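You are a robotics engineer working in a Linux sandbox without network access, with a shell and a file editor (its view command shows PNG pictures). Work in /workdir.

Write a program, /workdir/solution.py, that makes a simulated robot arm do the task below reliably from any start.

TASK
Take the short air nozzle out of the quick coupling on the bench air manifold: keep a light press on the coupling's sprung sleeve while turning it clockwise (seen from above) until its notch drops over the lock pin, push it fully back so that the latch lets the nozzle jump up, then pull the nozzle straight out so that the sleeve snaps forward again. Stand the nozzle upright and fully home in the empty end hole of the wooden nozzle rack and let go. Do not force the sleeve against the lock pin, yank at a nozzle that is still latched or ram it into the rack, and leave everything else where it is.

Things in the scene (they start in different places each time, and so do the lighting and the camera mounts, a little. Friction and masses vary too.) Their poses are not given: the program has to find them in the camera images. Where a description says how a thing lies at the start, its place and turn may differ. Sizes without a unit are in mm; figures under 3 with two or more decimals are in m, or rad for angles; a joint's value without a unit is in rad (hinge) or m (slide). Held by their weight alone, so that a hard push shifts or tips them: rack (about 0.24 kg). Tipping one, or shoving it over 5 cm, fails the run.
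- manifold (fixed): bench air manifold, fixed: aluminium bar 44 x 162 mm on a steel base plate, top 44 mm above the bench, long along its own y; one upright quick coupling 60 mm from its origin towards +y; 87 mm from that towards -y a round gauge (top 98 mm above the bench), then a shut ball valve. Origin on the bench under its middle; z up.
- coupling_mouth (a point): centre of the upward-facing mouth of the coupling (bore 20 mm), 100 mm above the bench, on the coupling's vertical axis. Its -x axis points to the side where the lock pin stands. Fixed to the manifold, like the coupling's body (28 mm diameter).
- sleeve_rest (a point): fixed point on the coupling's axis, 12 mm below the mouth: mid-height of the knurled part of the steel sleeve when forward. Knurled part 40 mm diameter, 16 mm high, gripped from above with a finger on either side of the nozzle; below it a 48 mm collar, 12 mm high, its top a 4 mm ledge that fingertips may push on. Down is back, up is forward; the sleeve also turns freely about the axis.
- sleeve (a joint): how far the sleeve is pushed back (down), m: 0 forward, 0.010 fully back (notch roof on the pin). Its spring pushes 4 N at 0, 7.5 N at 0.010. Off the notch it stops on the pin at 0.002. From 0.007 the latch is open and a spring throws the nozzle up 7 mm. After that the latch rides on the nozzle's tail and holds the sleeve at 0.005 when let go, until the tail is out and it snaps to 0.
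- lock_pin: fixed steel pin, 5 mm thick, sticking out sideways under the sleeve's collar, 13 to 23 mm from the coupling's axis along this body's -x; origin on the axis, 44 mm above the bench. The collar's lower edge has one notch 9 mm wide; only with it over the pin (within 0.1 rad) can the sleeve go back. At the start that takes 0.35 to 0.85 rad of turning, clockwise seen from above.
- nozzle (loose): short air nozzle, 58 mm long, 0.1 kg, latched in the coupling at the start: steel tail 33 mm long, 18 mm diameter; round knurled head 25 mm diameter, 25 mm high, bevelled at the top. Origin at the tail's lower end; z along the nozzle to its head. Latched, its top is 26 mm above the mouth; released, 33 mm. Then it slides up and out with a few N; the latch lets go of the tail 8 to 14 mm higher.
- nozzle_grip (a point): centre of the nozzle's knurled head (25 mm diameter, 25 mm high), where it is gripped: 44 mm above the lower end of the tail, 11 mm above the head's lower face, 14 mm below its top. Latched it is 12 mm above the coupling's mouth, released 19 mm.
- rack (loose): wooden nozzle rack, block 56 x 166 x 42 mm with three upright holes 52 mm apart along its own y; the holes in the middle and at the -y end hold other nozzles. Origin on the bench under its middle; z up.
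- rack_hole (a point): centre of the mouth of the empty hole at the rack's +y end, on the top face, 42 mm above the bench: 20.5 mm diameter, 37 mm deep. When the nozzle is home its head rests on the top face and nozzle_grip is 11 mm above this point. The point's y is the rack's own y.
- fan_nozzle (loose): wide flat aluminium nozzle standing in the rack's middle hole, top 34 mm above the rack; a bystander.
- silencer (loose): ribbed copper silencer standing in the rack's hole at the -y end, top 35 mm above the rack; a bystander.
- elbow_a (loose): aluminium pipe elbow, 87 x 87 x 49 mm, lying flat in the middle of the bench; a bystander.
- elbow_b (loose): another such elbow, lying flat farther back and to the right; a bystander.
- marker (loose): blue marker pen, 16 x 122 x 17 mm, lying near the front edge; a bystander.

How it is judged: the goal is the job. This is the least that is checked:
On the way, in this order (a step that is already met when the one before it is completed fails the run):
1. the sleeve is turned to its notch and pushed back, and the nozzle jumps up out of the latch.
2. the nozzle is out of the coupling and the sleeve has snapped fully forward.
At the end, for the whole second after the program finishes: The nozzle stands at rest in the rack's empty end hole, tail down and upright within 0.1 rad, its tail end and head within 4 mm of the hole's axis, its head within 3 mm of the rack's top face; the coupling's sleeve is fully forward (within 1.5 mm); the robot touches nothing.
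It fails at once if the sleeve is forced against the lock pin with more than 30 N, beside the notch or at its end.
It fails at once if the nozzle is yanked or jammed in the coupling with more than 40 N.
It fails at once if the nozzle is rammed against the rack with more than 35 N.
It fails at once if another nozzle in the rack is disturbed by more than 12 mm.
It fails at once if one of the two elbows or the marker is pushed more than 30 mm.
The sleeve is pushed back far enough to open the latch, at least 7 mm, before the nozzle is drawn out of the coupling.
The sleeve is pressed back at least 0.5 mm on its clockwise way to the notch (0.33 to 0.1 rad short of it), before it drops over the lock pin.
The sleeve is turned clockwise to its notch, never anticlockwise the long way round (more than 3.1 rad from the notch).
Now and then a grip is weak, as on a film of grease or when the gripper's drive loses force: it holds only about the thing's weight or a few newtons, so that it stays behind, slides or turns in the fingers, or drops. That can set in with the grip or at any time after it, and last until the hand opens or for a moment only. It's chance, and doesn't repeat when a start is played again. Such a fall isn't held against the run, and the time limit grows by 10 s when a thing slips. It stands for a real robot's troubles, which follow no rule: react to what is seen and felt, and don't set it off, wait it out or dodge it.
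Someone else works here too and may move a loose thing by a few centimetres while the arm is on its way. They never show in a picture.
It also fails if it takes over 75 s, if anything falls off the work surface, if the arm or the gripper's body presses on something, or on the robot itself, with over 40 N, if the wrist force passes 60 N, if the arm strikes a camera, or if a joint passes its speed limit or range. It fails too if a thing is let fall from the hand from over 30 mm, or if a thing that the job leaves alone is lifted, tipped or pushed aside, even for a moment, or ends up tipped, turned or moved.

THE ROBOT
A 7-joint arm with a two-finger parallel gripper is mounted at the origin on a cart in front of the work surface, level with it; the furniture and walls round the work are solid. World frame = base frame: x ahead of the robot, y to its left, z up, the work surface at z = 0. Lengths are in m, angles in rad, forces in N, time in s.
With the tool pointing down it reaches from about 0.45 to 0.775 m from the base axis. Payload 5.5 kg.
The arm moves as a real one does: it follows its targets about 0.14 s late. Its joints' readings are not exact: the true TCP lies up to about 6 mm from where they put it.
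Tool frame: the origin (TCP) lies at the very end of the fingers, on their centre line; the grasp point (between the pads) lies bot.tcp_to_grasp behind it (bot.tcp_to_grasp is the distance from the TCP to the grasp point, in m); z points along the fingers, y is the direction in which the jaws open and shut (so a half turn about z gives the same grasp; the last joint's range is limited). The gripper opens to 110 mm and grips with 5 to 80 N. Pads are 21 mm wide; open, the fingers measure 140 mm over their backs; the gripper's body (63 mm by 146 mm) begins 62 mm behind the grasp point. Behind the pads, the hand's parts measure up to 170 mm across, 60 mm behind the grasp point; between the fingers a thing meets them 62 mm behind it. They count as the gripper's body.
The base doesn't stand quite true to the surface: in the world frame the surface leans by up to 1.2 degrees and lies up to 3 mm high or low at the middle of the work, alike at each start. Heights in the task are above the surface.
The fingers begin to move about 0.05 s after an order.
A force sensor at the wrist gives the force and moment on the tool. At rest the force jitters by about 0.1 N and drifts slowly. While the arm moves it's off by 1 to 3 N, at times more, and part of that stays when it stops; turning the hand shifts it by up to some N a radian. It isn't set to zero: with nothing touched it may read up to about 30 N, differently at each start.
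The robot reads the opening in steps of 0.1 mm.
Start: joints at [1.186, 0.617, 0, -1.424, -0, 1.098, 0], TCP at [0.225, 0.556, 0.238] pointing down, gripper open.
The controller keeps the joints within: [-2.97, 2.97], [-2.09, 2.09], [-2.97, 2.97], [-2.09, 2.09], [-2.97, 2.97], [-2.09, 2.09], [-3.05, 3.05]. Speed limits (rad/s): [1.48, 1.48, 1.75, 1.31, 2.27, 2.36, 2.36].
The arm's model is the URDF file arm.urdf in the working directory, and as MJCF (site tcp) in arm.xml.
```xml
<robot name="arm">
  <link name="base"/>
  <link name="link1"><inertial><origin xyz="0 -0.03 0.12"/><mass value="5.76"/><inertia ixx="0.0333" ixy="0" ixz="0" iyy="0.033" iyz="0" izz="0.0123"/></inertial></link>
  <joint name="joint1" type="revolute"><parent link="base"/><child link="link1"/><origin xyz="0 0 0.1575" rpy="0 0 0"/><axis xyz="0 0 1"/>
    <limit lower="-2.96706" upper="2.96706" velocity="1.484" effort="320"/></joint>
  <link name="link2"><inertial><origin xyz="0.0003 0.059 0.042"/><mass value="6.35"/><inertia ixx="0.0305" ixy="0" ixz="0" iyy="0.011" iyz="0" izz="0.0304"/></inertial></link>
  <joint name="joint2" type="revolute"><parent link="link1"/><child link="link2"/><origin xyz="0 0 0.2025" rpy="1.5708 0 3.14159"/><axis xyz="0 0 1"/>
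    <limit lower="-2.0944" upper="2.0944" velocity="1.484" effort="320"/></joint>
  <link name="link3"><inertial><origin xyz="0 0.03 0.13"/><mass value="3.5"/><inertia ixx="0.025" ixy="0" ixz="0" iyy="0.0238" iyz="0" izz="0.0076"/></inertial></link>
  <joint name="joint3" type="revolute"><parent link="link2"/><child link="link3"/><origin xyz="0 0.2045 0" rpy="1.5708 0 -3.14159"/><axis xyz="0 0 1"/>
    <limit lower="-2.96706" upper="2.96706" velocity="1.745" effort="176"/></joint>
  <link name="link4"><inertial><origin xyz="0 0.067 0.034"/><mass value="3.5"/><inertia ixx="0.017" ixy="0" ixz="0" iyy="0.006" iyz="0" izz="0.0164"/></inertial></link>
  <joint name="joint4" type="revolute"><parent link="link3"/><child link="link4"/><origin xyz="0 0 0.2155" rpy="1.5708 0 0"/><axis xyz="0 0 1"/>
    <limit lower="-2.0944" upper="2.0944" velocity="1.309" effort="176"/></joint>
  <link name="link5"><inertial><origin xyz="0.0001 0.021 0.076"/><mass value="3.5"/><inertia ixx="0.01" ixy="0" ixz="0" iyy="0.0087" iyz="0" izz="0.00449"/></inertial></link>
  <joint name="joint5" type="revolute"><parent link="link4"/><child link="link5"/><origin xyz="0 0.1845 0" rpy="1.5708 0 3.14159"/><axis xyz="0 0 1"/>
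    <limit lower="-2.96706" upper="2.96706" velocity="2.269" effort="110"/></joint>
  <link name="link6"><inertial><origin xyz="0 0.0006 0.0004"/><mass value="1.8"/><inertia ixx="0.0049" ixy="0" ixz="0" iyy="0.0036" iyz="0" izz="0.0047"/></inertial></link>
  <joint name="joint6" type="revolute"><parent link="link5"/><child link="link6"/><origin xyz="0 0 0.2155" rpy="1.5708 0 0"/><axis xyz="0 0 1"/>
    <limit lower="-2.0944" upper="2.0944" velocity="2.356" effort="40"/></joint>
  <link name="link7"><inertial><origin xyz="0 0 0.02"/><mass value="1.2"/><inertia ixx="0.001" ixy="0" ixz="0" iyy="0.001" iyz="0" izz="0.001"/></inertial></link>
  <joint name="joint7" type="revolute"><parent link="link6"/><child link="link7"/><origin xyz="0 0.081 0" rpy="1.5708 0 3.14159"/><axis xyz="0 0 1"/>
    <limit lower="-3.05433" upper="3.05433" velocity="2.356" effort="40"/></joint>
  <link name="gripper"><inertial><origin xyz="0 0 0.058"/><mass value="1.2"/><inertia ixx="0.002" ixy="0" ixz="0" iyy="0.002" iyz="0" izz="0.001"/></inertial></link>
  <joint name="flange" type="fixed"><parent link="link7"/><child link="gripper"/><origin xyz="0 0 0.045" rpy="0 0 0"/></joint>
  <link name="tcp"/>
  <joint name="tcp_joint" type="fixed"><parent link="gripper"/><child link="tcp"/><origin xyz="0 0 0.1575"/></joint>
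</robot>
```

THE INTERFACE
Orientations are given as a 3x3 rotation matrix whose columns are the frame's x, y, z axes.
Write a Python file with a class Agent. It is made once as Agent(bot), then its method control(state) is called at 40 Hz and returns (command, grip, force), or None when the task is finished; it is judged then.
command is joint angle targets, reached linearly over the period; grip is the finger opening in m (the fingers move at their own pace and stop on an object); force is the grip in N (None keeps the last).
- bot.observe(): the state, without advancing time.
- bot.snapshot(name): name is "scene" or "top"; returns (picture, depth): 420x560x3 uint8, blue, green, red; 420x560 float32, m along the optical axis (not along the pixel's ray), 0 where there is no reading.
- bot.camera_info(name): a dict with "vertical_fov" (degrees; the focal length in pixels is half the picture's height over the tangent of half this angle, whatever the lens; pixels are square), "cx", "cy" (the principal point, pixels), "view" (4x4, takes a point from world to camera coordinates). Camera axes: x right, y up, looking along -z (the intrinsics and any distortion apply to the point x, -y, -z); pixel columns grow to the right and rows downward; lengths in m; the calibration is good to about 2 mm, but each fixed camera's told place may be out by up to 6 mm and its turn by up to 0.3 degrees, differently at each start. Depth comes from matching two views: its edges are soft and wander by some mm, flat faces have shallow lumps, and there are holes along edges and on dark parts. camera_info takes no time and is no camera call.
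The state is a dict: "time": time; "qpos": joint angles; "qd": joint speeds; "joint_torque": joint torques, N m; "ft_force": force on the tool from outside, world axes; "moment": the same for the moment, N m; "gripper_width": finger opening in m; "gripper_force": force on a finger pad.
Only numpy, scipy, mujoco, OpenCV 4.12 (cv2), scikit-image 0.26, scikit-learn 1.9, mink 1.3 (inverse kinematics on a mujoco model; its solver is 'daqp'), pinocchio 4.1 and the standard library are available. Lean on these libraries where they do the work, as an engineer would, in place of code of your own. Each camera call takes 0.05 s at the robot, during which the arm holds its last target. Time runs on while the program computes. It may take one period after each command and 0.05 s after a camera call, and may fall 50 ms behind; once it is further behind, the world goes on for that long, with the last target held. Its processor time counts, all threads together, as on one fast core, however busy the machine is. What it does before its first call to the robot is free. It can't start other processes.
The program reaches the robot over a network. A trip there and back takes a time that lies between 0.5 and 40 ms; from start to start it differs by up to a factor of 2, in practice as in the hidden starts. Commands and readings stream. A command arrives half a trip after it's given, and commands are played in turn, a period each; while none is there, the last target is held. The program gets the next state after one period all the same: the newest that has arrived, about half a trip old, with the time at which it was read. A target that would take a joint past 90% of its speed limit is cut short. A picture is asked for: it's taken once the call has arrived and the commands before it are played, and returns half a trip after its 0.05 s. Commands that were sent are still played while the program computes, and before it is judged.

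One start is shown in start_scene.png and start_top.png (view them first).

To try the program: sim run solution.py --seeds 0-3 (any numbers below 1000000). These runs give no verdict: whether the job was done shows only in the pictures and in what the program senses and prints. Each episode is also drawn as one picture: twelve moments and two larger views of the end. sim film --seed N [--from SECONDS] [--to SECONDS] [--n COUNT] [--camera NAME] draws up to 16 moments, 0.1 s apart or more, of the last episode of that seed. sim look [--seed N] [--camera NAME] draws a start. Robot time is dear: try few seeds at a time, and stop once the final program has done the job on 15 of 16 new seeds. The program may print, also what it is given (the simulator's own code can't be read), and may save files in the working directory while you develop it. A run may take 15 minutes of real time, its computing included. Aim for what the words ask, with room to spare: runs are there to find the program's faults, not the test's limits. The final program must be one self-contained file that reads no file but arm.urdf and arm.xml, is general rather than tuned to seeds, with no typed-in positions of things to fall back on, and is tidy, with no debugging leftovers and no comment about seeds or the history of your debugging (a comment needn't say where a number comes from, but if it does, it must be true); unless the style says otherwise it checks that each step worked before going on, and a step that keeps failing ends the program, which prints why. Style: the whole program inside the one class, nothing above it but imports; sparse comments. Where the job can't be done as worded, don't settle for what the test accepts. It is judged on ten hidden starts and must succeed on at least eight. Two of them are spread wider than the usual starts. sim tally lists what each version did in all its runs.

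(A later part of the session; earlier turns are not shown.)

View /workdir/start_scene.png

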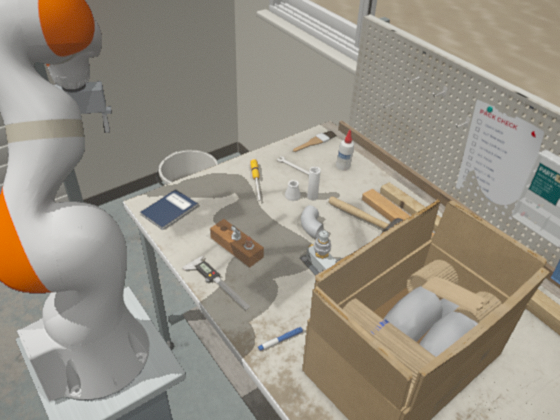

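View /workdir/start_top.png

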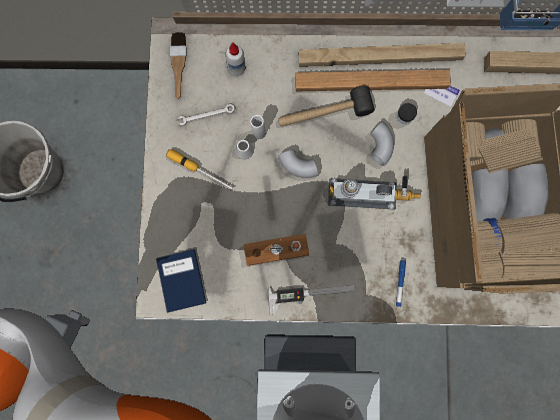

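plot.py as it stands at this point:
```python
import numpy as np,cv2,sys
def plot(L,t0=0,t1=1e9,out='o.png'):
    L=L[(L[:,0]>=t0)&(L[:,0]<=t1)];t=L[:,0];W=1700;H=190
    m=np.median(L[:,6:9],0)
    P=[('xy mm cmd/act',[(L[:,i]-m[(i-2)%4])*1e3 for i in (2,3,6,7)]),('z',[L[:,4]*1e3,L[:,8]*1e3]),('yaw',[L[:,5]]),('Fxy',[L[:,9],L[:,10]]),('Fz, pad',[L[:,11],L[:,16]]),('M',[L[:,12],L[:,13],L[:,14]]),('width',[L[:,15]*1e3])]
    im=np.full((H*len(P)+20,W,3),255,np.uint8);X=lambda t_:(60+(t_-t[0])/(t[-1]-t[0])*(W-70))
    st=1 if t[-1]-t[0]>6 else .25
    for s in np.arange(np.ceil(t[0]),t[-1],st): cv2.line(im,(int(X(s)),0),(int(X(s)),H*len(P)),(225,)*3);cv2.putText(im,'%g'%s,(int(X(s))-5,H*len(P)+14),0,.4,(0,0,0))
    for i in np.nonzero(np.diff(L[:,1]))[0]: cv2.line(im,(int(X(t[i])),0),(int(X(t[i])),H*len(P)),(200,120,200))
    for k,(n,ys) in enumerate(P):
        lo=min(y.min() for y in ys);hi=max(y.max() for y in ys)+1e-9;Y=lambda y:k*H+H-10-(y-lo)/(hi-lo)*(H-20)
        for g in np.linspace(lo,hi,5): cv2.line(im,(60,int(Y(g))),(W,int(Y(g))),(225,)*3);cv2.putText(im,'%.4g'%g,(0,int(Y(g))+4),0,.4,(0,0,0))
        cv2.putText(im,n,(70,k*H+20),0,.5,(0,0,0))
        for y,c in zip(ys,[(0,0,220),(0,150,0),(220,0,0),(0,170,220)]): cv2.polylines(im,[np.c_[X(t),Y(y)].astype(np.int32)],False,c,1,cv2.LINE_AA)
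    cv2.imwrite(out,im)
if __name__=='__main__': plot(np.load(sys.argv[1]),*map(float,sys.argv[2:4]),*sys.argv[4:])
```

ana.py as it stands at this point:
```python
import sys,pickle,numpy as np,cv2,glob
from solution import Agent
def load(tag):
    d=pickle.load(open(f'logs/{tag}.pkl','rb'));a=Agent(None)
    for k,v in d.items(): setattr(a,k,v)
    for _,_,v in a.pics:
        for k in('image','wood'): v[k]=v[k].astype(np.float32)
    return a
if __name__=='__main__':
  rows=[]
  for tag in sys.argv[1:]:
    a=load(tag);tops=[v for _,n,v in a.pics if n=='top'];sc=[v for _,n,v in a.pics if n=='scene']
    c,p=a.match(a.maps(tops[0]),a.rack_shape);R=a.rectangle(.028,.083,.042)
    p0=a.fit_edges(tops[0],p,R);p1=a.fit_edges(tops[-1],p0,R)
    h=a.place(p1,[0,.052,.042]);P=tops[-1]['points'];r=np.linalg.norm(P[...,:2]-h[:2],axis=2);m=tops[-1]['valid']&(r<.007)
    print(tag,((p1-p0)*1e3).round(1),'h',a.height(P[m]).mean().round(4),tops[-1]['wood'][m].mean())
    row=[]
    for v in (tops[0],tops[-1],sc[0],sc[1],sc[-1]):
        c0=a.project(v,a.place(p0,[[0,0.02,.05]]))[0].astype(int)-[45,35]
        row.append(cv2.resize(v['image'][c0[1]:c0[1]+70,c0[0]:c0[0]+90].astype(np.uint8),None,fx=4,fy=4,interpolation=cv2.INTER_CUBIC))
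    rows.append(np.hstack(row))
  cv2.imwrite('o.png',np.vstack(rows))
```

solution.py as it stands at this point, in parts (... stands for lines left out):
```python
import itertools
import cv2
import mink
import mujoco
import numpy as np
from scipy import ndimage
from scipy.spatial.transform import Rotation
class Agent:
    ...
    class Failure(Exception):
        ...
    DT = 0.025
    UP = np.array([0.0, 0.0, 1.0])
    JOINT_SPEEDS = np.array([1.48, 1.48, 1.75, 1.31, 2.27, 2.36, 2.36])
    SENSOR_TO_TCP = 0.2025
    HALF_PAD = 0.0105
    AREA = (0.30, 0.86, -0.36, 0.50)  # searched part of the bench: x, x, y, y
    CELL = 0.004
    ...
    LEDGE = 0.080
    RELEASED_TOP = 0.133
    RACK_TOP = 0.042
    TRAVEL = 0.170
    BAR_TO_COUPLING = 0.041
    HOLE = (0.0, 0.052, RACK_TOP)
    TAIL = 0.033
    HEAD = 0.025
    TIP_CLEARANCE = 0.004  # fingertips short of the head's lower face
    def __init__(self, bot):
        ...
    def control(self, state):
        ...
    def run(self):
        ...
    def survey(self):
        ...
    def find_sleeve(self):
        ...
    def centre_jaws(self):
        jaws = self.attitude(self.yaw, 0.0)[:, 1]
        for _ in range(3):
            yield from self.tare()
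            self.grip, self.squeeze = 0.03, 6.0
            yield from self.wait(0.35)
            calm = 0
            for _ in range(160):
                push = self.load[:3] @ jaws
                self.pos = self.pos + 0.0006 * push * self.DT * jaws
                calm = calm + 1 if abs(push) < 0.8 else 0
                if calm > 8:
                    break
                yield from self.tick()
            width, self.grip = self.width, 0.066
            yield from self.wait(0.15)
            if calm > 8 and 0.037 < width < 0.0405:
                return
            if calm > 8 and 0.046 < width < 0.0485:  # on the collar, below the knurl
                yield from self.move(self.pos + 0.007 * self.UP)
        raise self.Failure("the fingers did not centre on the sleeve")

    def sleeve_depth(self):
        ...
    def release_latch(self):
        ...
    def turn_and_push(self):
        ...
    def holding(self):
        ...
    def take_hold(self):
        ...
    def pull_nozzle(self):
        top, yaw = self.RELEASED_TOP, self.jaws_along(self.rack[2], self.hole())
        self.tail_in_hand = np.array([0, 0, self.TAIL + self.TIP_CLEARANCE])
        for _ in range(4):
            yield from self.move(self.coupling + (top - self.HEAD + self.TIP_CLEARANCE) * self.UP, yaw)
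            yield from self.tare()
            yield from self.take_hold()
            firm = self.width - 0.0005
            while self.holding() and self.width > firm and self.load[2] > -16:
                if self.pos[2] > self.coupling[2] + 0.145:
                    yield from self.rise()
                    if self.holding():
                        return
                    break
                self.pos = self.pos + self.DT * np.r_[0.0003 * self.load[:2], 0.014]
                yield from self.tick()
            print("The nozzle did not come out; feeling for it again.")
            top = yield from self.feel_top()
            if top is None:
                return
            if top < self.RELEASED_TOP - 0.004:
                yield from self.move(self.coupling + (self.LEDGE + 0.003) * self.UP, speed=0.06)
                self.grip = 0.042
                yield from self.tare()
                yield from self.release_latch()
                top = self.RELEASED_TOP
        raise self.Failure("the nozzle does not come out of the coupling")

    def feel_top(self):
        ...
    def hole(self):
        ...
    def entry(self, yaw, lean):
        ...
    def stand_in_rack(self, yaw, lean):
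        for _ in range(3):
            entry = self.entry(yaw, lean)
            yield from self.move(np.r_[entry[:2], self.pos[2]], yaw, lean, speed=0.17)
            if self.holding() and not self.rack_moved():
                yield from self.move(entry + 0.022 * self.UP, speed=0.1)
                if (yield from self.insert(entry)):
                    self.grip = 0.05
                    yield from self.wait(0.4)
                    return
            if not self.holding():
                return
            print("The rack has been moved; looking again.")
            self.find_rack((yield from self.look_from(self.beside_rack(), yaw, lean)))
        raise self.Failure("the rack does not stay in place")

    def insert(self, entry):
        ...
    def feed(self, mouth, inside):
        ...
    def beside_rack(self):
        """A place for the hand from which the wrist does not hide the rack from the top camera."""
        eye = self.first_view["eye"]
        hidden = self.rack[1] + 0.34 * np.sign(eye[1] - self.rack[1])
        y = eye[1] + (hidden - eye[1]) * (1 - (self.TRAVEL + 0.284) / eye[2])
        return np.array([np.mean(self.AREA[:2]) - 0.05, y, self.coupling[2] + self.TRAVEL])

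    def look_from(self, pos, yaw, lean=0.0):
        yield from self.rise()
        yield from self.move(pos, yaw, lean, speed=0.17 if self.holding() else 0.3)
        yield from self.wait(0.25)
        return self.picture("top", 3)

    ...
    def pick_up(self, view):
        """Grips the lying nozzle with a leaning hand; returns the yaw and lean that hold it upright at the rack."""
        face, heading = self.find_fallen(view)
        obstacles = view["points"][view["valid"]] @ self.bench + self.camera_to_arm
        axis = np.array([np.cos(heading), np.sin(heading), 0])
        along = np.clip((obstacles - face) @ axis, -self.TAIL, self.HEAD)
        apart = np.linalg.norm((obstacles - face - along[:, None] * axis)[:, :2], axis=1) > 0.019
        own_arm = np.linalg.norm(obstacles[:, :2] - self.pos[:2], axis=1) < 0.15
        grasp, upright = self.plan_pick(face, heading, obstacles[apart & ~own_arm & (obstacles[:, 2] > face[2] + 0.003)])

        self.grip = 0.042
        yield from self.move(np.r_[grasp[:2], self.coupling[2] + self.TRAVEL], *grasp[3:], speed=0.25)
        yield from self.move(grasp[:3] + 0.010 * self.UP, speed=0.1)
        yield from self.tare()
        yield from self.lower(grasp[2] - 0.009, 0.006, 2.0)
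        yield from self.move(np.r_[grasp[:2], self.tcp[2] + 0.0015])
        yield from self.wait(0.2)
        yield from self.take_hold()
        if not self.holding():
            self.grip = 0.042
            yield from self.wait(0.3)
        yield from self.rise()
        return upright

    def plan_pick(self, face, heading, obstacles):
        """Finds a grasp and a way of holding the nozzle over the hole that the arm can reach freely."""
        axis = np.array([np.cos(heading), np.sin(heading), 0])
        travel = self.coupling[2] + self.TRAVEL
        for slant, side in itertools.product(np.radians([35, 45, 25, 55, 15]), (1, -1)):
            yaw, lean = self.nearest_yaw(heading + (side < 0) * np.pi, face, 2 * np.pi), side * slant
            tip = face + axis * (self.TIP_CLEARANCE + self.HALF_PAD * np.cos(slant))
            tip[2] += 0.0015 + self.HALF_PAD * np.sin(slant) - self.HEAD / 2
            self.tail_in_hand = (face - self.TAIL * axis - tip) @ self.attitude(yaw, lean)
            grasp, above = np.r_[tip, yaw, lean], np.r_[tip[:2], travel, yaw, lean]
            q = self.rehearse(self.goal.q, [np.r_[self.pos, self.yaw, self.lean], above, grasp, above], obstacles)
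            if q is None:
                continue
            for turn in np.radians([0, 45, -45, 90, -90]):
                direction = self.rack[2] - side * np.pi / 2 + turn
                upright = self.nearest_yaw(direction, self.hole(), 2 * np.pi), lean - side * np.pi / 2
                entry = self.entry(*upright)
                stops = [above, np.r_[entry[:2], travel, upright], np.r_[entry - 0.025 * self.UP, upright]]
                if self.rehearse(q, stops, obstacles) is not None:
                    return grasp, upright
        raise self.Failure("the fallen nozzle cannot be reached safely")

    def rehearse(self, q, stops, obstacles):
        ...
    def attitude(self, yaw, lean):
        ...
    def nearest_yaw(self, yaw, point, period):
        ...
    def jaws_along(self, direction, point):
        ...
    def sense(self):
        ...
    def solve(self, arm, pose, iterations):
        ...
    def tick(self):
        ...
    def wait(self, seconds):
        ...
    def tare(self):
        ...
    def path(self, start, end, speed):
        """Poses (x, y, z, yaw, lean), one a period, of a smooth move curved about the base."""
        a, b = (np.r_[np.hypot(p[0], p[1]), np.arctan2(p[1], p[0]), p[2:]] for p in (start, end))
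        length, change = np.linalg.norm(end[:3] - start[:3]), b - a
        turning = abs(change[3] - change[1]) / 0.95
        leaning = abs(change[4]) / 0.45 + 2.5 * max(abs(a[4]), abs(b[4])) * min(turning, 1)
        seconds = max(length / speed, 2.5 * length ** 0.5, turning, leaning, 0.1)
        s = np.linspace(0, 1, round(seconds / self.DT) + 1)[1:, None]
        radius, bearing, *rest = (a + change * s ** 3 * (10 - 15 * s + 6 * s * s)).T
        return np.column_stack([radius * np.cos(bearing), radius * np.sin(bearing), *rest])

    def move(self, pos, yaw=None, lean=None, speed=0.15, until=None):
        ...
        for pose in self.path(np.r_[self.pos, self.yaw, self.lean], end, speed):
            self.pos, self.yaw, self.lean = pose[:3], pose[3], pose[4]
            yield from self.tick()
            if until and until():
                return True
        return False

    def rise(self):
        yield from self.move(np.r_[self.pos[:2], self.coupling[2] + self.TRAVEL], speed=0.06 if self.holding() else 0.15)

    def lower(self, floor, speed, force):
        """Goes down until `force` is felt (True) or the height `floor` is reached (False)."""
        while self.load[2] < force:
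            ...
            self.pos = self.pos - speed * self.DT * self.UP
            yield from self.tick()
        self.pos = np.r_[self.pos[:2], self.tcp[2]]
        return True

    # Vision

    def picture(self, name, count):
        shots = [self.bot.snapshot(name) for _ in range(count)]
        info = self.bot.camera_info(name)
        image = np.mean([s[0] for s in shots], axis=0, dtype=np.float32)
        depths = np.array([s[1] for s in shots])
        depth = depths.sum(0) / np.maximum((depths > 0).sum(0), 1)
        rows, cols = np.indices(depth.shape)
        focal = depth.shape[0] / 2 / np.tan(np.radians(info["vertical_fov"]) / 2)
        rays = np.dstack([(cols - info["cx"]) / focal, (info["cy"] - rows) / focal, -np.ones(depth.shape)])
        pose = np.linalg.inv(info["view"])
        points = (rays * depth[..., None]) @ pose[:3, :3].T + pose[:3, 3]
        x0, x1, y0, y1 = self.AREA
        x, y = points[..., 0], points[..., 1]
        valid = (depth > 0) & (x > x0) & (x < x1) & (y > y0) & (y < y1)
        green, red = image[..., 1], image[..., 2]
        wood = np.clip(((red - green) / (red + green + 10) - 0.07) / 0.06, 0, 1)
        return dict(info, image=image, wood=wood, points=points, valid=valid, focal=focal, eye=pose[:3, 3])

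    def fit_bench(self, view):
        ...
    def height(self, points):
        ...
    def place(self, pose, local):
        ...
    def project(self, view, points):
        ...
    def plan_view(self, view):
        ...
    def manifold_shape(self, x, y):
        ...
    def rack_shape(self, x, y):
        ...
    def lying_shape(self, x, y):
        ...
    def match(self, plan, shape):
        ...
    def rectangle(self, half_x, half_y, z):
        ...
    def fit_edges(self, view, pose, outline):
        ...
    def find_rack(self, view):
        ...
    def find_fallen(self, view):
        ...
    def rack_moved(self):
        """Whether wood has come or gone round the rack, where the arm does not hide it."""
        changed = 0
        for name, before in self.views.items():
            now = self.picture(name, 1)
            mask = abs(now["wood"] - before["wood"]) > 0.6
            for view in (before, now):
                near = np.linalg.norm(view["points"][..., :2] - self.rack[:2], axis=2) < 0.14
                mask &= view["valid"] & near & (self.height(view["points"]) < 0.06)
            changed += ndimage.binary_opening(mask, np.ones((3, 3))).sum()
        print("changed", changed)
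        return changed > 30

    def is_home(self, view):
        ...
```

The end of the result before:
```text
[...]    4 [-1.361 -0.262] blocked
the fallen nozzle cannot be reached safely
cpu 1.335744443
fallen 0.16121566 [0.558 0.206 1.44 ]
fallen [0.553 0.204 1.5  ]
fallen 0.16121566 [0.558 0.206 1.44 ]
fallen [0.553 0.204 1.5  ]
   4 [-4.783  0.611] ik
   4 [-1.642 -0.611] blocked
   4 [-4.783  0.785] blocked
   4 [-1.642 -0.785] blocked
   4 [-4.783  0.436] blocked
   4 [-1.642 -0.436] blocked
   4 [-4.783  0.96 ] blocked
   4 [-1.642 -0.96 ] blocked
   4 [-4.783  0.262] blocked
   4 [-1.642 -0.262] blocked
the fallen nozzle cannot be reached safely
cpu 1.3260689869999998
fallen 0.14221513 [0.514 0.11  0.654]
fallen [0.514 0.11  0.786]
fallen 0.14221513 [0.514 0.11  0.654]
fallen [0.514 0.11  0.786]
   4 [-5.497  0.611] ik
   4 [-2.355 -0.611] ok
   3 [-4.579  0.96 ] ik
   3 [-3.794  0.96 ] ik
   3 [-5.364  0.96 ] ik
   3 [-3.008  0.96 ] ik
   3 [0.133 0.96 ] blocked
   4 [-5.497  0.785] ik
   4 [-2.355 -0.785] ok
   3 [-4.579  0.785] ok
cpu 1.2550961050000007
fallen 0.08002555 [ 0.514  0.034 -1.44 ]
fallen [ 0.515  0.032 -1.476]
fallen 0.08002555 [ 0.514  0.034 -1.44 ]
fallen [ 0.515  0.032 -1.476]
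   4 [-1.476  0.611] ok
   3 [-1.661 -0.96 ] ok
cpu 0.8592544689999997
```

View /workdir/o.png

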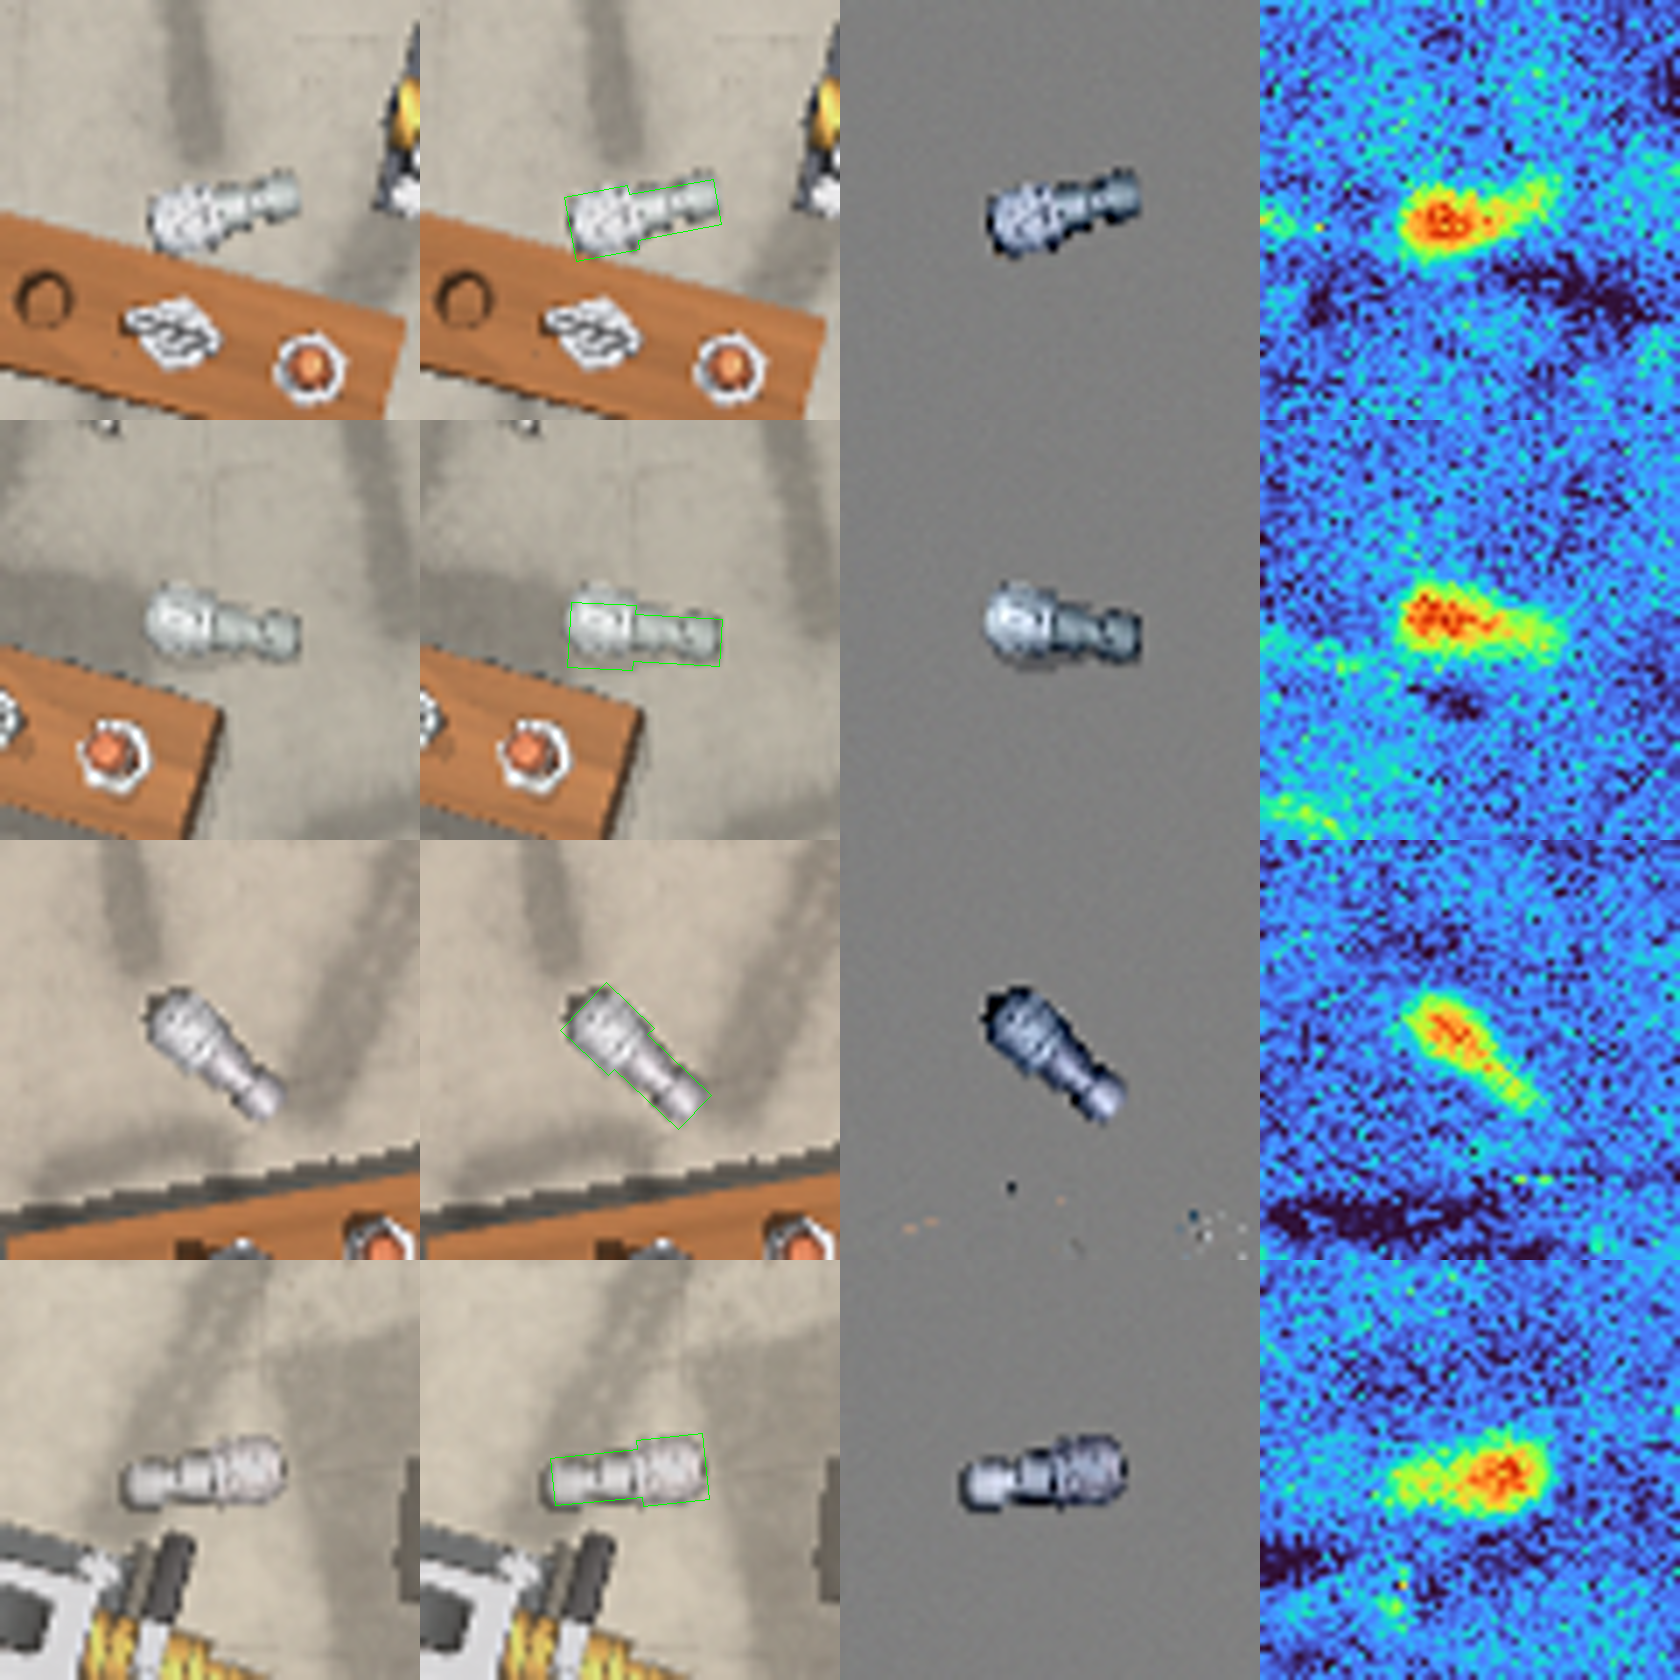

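```bash
cd /workdir; python - <<'E'
s=open('solution.py').read()
def rep(a,b):
    global s
    assert a in s,a
    s=s.replace(a,b)
rep('''            yield from self.move(np.r_[entry[:2], self.pos[2]], yaw, lean, speed=0.17)
''','''            yield from self.fly_to(entry, yaw, lean)
''')
rep("self.beside_rack(), yaw, lean)","self.beside_rack(), yaw)")
rep("def look_from(self, pos, yaw, lean=0.0):","def look_from(self, pos, yaw):")
rep("self.move(pos, yaw, lean, speed=0.17 if self.holding() else 0.3)","self.move(pos, yaw, 0.0, speed=0.17 if self.holding() else 0.3)")
rep("        yield from self.move(np.r_[grasp[:2], self.coupling[2] + self.TRAVEL], *grasp[3:], speed=0.25)\n","        yield from self.fly_to(grasp[:3], *grasp[3:])\n")
rep('''        leaning = abs(change[4]) / 0.45 + 2.5 * max(abs(a[4]), abs(b[4])) * min(turning, 1)
        seconds = max(length / speed, 2.5 * length ** 0.5, turning, leaning, 0.1)''','''        leaning = abs(change[4]) / 0.4
        seconds = max(length / speed, 2.5 * length ** 0.5, turning, leaning, 0.1)''')
rep('''    def rise(self):''','''    def flight(self, pos, yaw, lean):
        """Stops on the way to above `pos`: the hand turns while upright and leans afterwards."""
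        return [np.r_[pos[:2], self.coupling[2] + self.TRAVEL, yaw, angle] for angle in (0.0, lean)]

    def fly_to(self, pos, yaw, lean):
        for stop in self.flight(pos, yaw, lean):
            yield from self.move(stop[:3], *stop[3:], speed=0.17)

    def rise(self):''')
rep('''        travel = self.coupling[2] + self.TRAVEL
''','')
rep('''            grasp, above = np.r_[tip, yaw, lean], np.r_[tip[:2], travel, yaw, lean]
            q = self.rehearse(self.goal.q, [np.r_[self.pos, self.yaw, self.lean], above, grasp, above], obstacles)
''','''            grasp, (over, above) = np.r_[tip, yaw, lean], self.flight(tip, yaw, lean)
            q = self.rehearse(self.goal.q, [np.r_[self.pos, self.yaw, self.lean], over, above, grasp, above], obstacles)
''')
rep("stops = [above, np.r_[entry[:2], travel, upright], np.r_","stops = [above, *self.flight(entry, *upright), np.r_")
open('solution.py','w').write(s)
E
python t.py 22422_1635 22422_1637 22422_1640 22422_1638 | grep -v blocked; python mkdev.py drop.txt; sim run dev.py --seeds 14-17
```

```text
fallen 0.15456027 [0.526 0.13  1.833]
fallen [0.526 0.128 1.781]
fallen 0.15456027 [0.526 0.13  1.833]
fallen [0.526 0.128 1.781]
the fallen nozzle cannot be reached safely
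cpu 1.518992743
fallen 0.16121566 [0.558 0.206 1.44 ]
fallen [0.553 0.204 1.5  ]
fallen 0.16121566 [0.558 0.206 1.44 ]
fallen [0.553 0.204 1.5  ]
the fallen nozzle cannot be reached safely
cpu 1.504081255
fallen 0.14221513 [0.514 0.11  0.654]
fallen [0.514 0.11  0.786]
fallen 0.14221513 [0.514 0.11  0.654]
fallen [0.514 0.11  0.786]
   5 [-5.497  0.611] ok
   4 [-1.437 -0.96 ] ik
   4 [-0.652 -0.96 ] ik
   4 [-2.223 -0.96 ] ik
   4 [ 0.133 -0.96 ] ik
   4 [-3.008 -0.96 ] ik
   5 [-2.355 -0.611] ok
   4 [-4.579  0.96 ] ok
cpu 1.1009504450000005
fallen 0.08002555 [ 0.514  0.034 -1.44 ]
fallen [ 0.515  0.032 -1.476]
fallen 0.08002555 [ 0.514  0.034 -1.44 ]
fallen [ 0.515  0.032 -1.476]
   5 [-1.476  0.611] ok
   4 [-1.661 -0.96 ] ok
cpu 0.8803775600000003
seed 14: ran (32.71 s, 1.72 s of it while the program computed)
  peaks (forces smoothed over 0.04 s; joint_speed as a share of its limit): {'wrist_N': 12.23, 'joint_speed': 0.75}
  printed:
    TAG 22583_1829
       rack [0.4278 0.1014 0.1333]
    0.0 find_sleeve
    11.8 release_latch
    11.8 turn_and_push
    19.4 pull_nozzle
    26.2 stand_in_rack
    DROP 26.8333 [0.51164922 0.04736171 0.17562406]
    27.7 look_from
    rise -0.025952972294972742 1.0 1.0
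    The nozzle is not in the rack; looking for it on the bench.
       rack [0.4278 0.1014 0.1333]
    29.8 pick_up
    fallen 0.09901708 [0.486      0.098      1.96349541]
    fallen [0.4867     0.0997     2.04509541]
    Stopped: the fallen nozzle cannot be reached safely.
       coupling [ 0.56102121 -0.05485486  0.00562406] [ 0.00276618 -0.00386029  0.00325935] t 29.7833
seed 15: ran (63.31 s, 1.11 s of it while the program computed)
  peaks (forces smoothed over 0.04 s; joint_speed as a share of its limit): {'wrist_N': 14.0, 'joint_speed': 0.75}
  printed:
    TAG 22583_1830
       rack [ 0.488  -0.1285 -0.0901]
    0.0 find_sleeve
    10.2 release_latch
    10.2 turn_and_push
    18.0 pull_nozzle
    24.8 stand_in_rack
    DROP 25.6417 [0.50795655 0.03964834 0.17704936]
    26.5 look_from
    rise -0.018932028051015543 1.0 1.0
    The nozzle is not in the rack; looking for it on the bench.
       rack [ 0.4879 -0.1289 -0.0901]
    29.2 pick_up
    fallen 0.089042366 [ 0.53       -0.002      -1.70169602]
    fallen [ 5.25200000e-01  8.00000000e-04 -1.74849602e+00]
    42.8 stand_in_rack
    changed 0
    47.5 insert
    changed 0
    peck [-0.1  0.1  0.3] -1.9 [-1.06  2.54 12.05] [ 7.1 -8.8]
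    changed 29
    58.1 look_from
    rise 0.020984120949701958 0.0 1.0
    Done: the nozzle stands in the rack.
       coupling [0.4836773  0.19932239 0.00704936] [ 0.00053108 -0.00104525 -0.00024188] t 61.6333
seed 16: ran (61.75 s, 1.74 s of it while the program computed)
  peaks (forces smoothed over 0.04 s; joint_speed as a share of its limit): {'wrist_N': 12.41, 'joint_speed': 0.89}
  printed:
    TAG 22583_1833
       rack [0.5485 0.1879 0.2149]
    0.0 find_sleeve
    12.1 release_latch
    12.1 turn_and_push
    18.7 pull_nozzle
    22.7 stand_in_rack
    DROP 23.5583 [0.57891432 0.13207404 0.17475299]
    24.4 look_from
    rise -0.01771478867325895 1.0 1.0
    The nozzle is not in the rack; looking for it on the bench.
       rack [0.5485 0.1878 0.2149]
    26.5 pick_up
    fallen 0.17018276 [0.618      0.142      0.78539816]
    fallen [0.6191     0.1484     0.76379816]
    39.8 stand_in_rack
    changed 0
    45.8 insert
    changed 0
    peck [-0.   0.2  4.4] 1.7 [-1.28  2.46 12.75] [  1.  -10.8]
    changed 0
    56.2 look_from
    rise 0.016018665700685962 0.0 1.0
    Done: the nozzle stands in the rack.
       coupling [ 0.59187213 -0.02571171  0.00475299] [0.00450392 0.00651732 0.00061497] t 60.1083
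seed 17: ran (61.83 s, 1.12 s of it while the program computed)
  peaks (forces smoothed over 0.04 s; joint_speed as a share of its limit): {'wrist_N': 13.21, 'joint_speed': 0.75}
  printed:
    TAG 22583_1835
       rack [ 0.4951 -0.1637  0.0649]
    0.0 find_sleeve
    11.5 release_latch
    11.5 turn_and_push
    18.3 pull_nozzle
    25.4 stand_in_rack
    DROP 26.2917 [0.51778318 0.10238319 0.17573833]
    27.6 look_from
    rise -0.02265587592701168 1.0 1.0
    The nozzle is not in the rack; looking for it on the bench.
       rack [ 0.4951 -0.1637  0.0649]
    30.3 pick_up
    fallen 0.081436515 [ 0.542       0.05       -1.04719755]
    fallen [ 0.5468      0.0458     -1.09999755]
    43.8 stand_in_rack
    changed 0
    48.5 insert
    changed 0
    56.6 look_from
    rise 0.017921162857362796 0.0 1.0
    Done: the nozzle stands in the rack.
       coupling [0.48024679 0.24732791 0.00573833] [ 0.00488393 -0.00049684 -0.00100888] t 60.1667
seed 14 drawn, picture: /workdir/pics/film_29_14.png
seed 15 drawn, picture: /workdir/pics/film_29_15.png
seed 16 drawn, picture: /workdir/pics/film_29_16.png
seed 17 drawn, picture: /workdir/pics/film_29_17.png
4 run
```

```bash
cd /workdir; sim film --seed 15 --from 34 --to 62 --n 12; python plot.py logs/22583_1830.npy 38 59 o.png; python - <<'E'
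from ana import *
a=load('22583_1830');print([(t,n) for t,n,_ in a.pics])
r=[]
for t,n,v in a.pics[2:]:
    c0=a.project(v,a.place(a.rack,[[0,0.04,.05]]))[0].astype(int)-[50,50]
    r.append(np.vstack([cv2.resize(I[c0[1]:c0[1]+100,c0[0]:c0[0]+100].astype(np.uint8),None,fx=2,fy=2) for I in (v['image'],np.dstack([v['wood']*255,v['valid']*(a.height(v['points'])<.06)*120,v['wood']*255]))]))
cv2.imwrite('o2.png',np.hstack(r))
E
```

View /workdir/o.png

View /workdir/o2.png

```text
picture: /workdir/pics/part_0_15.png
[(0.0, 'top'), (0.0, 'scene'), (29.1667, 'top'), (29.1667, 'scene'), (46.7167, 'top'), (46.7167, 'scene'), (47.525, 'top'), (47.525, 'scene'), (52.2, 'top'), (52.2, 'scene'), (61.6333, 'top')]
```

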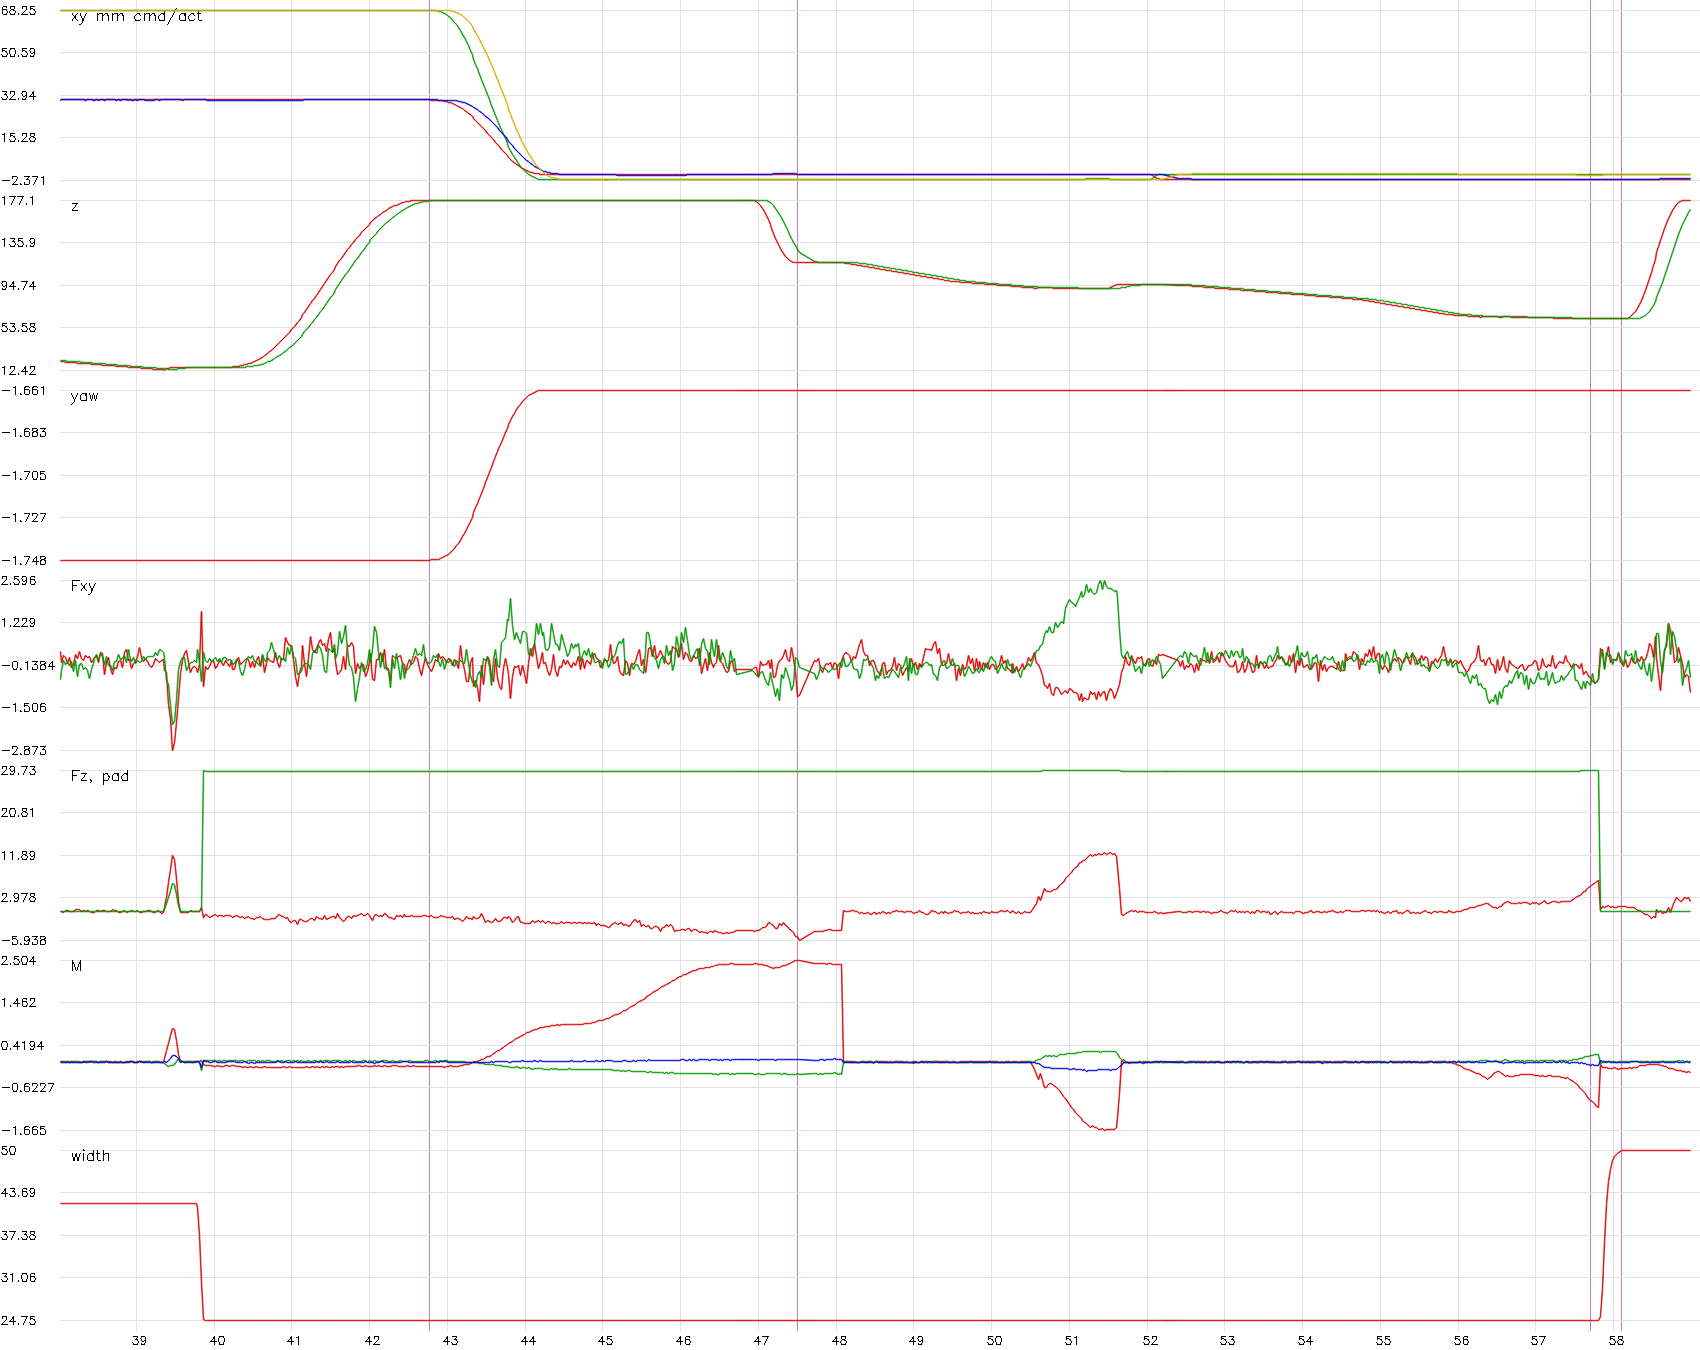

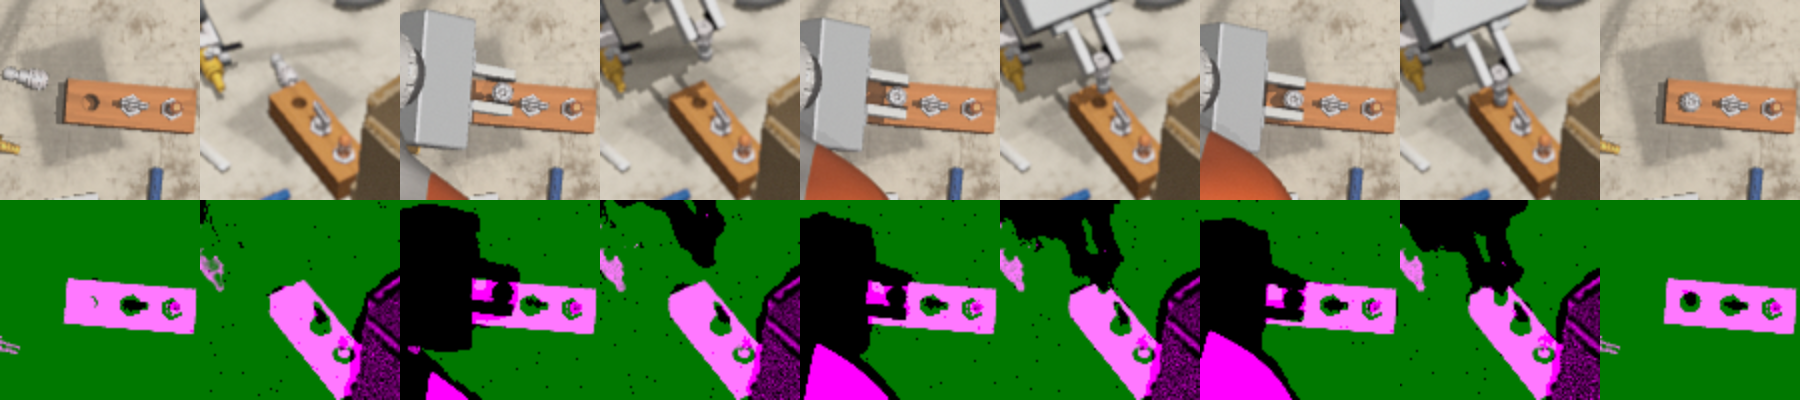

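```bash
cd /workdir; python - <<'E'
import re
s=open('solution.py').read()
def rep(a,b):
    global s
    assert a in s,a
    s=s.replace(a,b)
s=''.join(l for l in s.splitlines(True) if not re.match(r'\s*print\("(peck|fallen|changed|rise)"',l))
rep('''        yield from self.rise()
        yield from self.move(pos, yaw, 0.0, speed''','''        yield from self.rise()
        yield from self.move(self.pos, lean=0.0)
        yield from self.move(pos, yaw, speed''')
rep("seconds = max(length / speed, 2.5 * length ** 0.5, turning, leaning, 0.1)","seconds = max(length / speed, 2.5 * length ** 0.5, np.hypot(turning, leaning), 0.1)")
rep("width, self.grip = self.width, 0.066","width, self.grip = self.width, 0.075")
rep('''            if calm > 8 and 0.046 < width < 0.0485:  # on the collar, below the knurl
                yield from self.move(self.pos + 0.007 * self.UP)
''','''            if 0.046 < width < 0.0485:  # on the collar
                yield from self.move(self.pos + 0.007 * self.UP)
            elif width < 0.031:  # above the sleeve
                yield from self.move(self.pos - 0.007 * self.UP)
''')
rep('''                if (yield from self.insert(entry)):
''','''                if (yield from self.insert(entry)) or not self.holding():
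''')
rep('''        changed = 0
''','''        hole, changed = self.place(self.rack, self.HOLE), 0
''')
rep('''                near = np.linalg.norm(view["points"][..., :2] - self.rack[:2], axis=2) < 0.14
                mask &= view["valid"] & near & (self.height(view["points"]) < 0.06)
''','''                xy = view["points"][..., :2]
                mask &= view["valid"] & (self.height(view["points"]) < 0.06)
                mask &= (np.linalg.norm(xy - self.rack[:2], axis=2) < 0.14) & (np.linalg.norm(xy - hole[:2], axis=2) > 0.02)
''')
rep("where the arm does not hide it.","where neither arm nor nozzle hides it.")
open('solution.py','w').write(s)
s=open('mkdev.py').read()
s=s.replace("    def picture(self","""    def feed(self,mouth,inside):
        t=yield from super().feed(mouth,inside)
        print('   feed',((self.tcp-self.entry(self.yaw,self.lean))*1e3).round(1),'touch',round((t-mouth)*1e3,1),self.load[:3].round(1),'w',self.width);return t
    def picture(self""")
open('mkdev.py','w').write(s)
E
cat > shove.txt <<'E'

class Agent(Agent):
    # test only: drag the rack with the hand and keep the stale pose; touch the ledge again at the end
    def pull_nozzle(self):
        back=self.pos.copy(),self.yaw
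        yield from self.rise()
        h=self.hole();self.grip=.085;y=self.jaws_along(self.rack[2],h)
        yield from self.fly_to(h,y,0.)
        yield from self.move(h-[0,0,.02],speed=.1)
        self.grip,self.squeeze=.04,20.
        yield from self.wait(.5)
        a=np.random.default_rng().choice([0,1.57,3.14]);d=.022*np.array([np.cos(a),np.sin(a),0]);print('SHOVE',d)
        yield from self.move(self.pos+d,speed=.03)
        self.grip=.085
        yield from self.wait(.5)
        yield from self.rise()
        self.grip=.055
        yield from self.fly_to(back[0],y,0.)
        yield from super().pull_nozzle()
    def run(self):
        yield from super().run()
        self.grip=.042
        yield from self.fly_to(self.coupling,self.jaws_along(self.manifold_yaw,self.coupling),0.)
        yield from self.move(self.coupling+[0,0,.104],speed=.1)
        yield from self.move(self.coupling+[0,0,.085],speed=.02)
        yield from self.tare()
        r=yield from self.lower(self.coupling[2]+.072,.007,2.)
        print('LEDGE',r,self.sleeve_depth())
        yield from self.rise()
E
python mkdev.py shove.txt; sim run dev.py --seeds 18-20
```

```text
seed 18: ran (62.14 s, 0.68 s of it while the program computed)
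  peaks (forces smoothed over 0.04 s; joint_speed as a share of its limit): {'wrist_N': 21.39, 'joint_speed': 0.74}
  printed:
    TAG 22752_1953
       rack [0.4354 0.1496 0.048 ]
    0.0 find_sleeve
    11.4 release_latch
    11.4 turn_and_push
    18.6 pull_nozzle
    SHOVE [-2.19999721e-02  3.50383642e-05  0.00000000e+00]
    The nozzle did not come out; feeling for it again.
    28.3 feel_top
    36.4 stand_in_rack
    The rack has been moved; looking again.
    37.6 look_from
       rack [0.4146 0.1493 0.0504]
    43.5 insert
       feed [  0.    0.  -33.6] touch -33.5 [-2.4 -0.9 15.2] w 0.024375
    50.5 look_from
    Done: the nozzle stands in the rack.
    LEDGE True -0.00022212960767659107
       coupling [0.54634115 0.04527372 0.00626844] [-0.00151108 -0.00310811  0.01110851] t 60.8083
seed 19: ran (54.31 s, 0.68 s of it while the program computed)
  peaks (forces smoothed over 0.04 s; joint_speed as a share of its limit): {'wrist_N': 27.12, 'joint_speed': 0.74}
  printed:
    TAG 22752_1954
       rack [0.4977 0.0965 0.0228]
    0.0 find_sleeve
    11.6 release_latch
    11.6 turn_and_push
    17.6 pull_nozzle
    SHOVE [0.022 0.    0.   ]
    29.3 stand_in_rack
    The rack has been moved; looking again.
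    30.6 look_from
       rack [0.5188 0.0959 0.0144]
    34.9 insert
       feed [ -0.   -0.  -33.8] touch -33.7 [-2.5 -0.8 11. ] w 0.024375
    41.9 look_from
    Done: the nozzle stands in the rack.
    LEDGE True -0.00015722721994232414
       coupling [ 0.59831792 -0.03465089  0.00492512] [-0.00267964 -0.00462976  0.00869744] t 52.9833
seed 20: ran (60.25 s, 0.8 s of it while the program computed)
  peaks (forces smoothed over 0.04 s; joint_speed as a share of its limit): {'wrist_N': 18.18, 'joint_speed': 0.75}
  printed:
    TAG 22752_1955
       rack [0.4365 0.1603 0.2954]
    0.0 find_sleeve
    12.8 release_latch
    12.8 turn_and_push
    20.0 pull_nozzle
    SHOVE [-2.19999721e-02  3.50383642e-05  0.00000000e+00]
    33.7 stand_in_rack
    The rack has been moved; looking again.
    35.4 look_from
       rack [0.416  0.1605 0.2978]
    41.3 insert
       feed [ -0.1  -0.  -32.9] touch -32.8 [-2.  -0.6 12.1] w 0.024375
    48.2 look_from
    Done: the nozzle stands in the rack.
    LEDGE True -5.143842121377307e-05
       coupling [ 0.5410717  -0.01876779  0.00600263] [ 3.14809197e-03  7.99368551e-03 -7.09985476e-05] t 58.8167
seed 18 drawn, picture: /workdir/pics/film_32_18.png
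seed 19 drawn, picture: /workdir/pics/film_32_19.png
seed 20 drawn, picture: /workdir/pics/film_32_20.png
3 run
```

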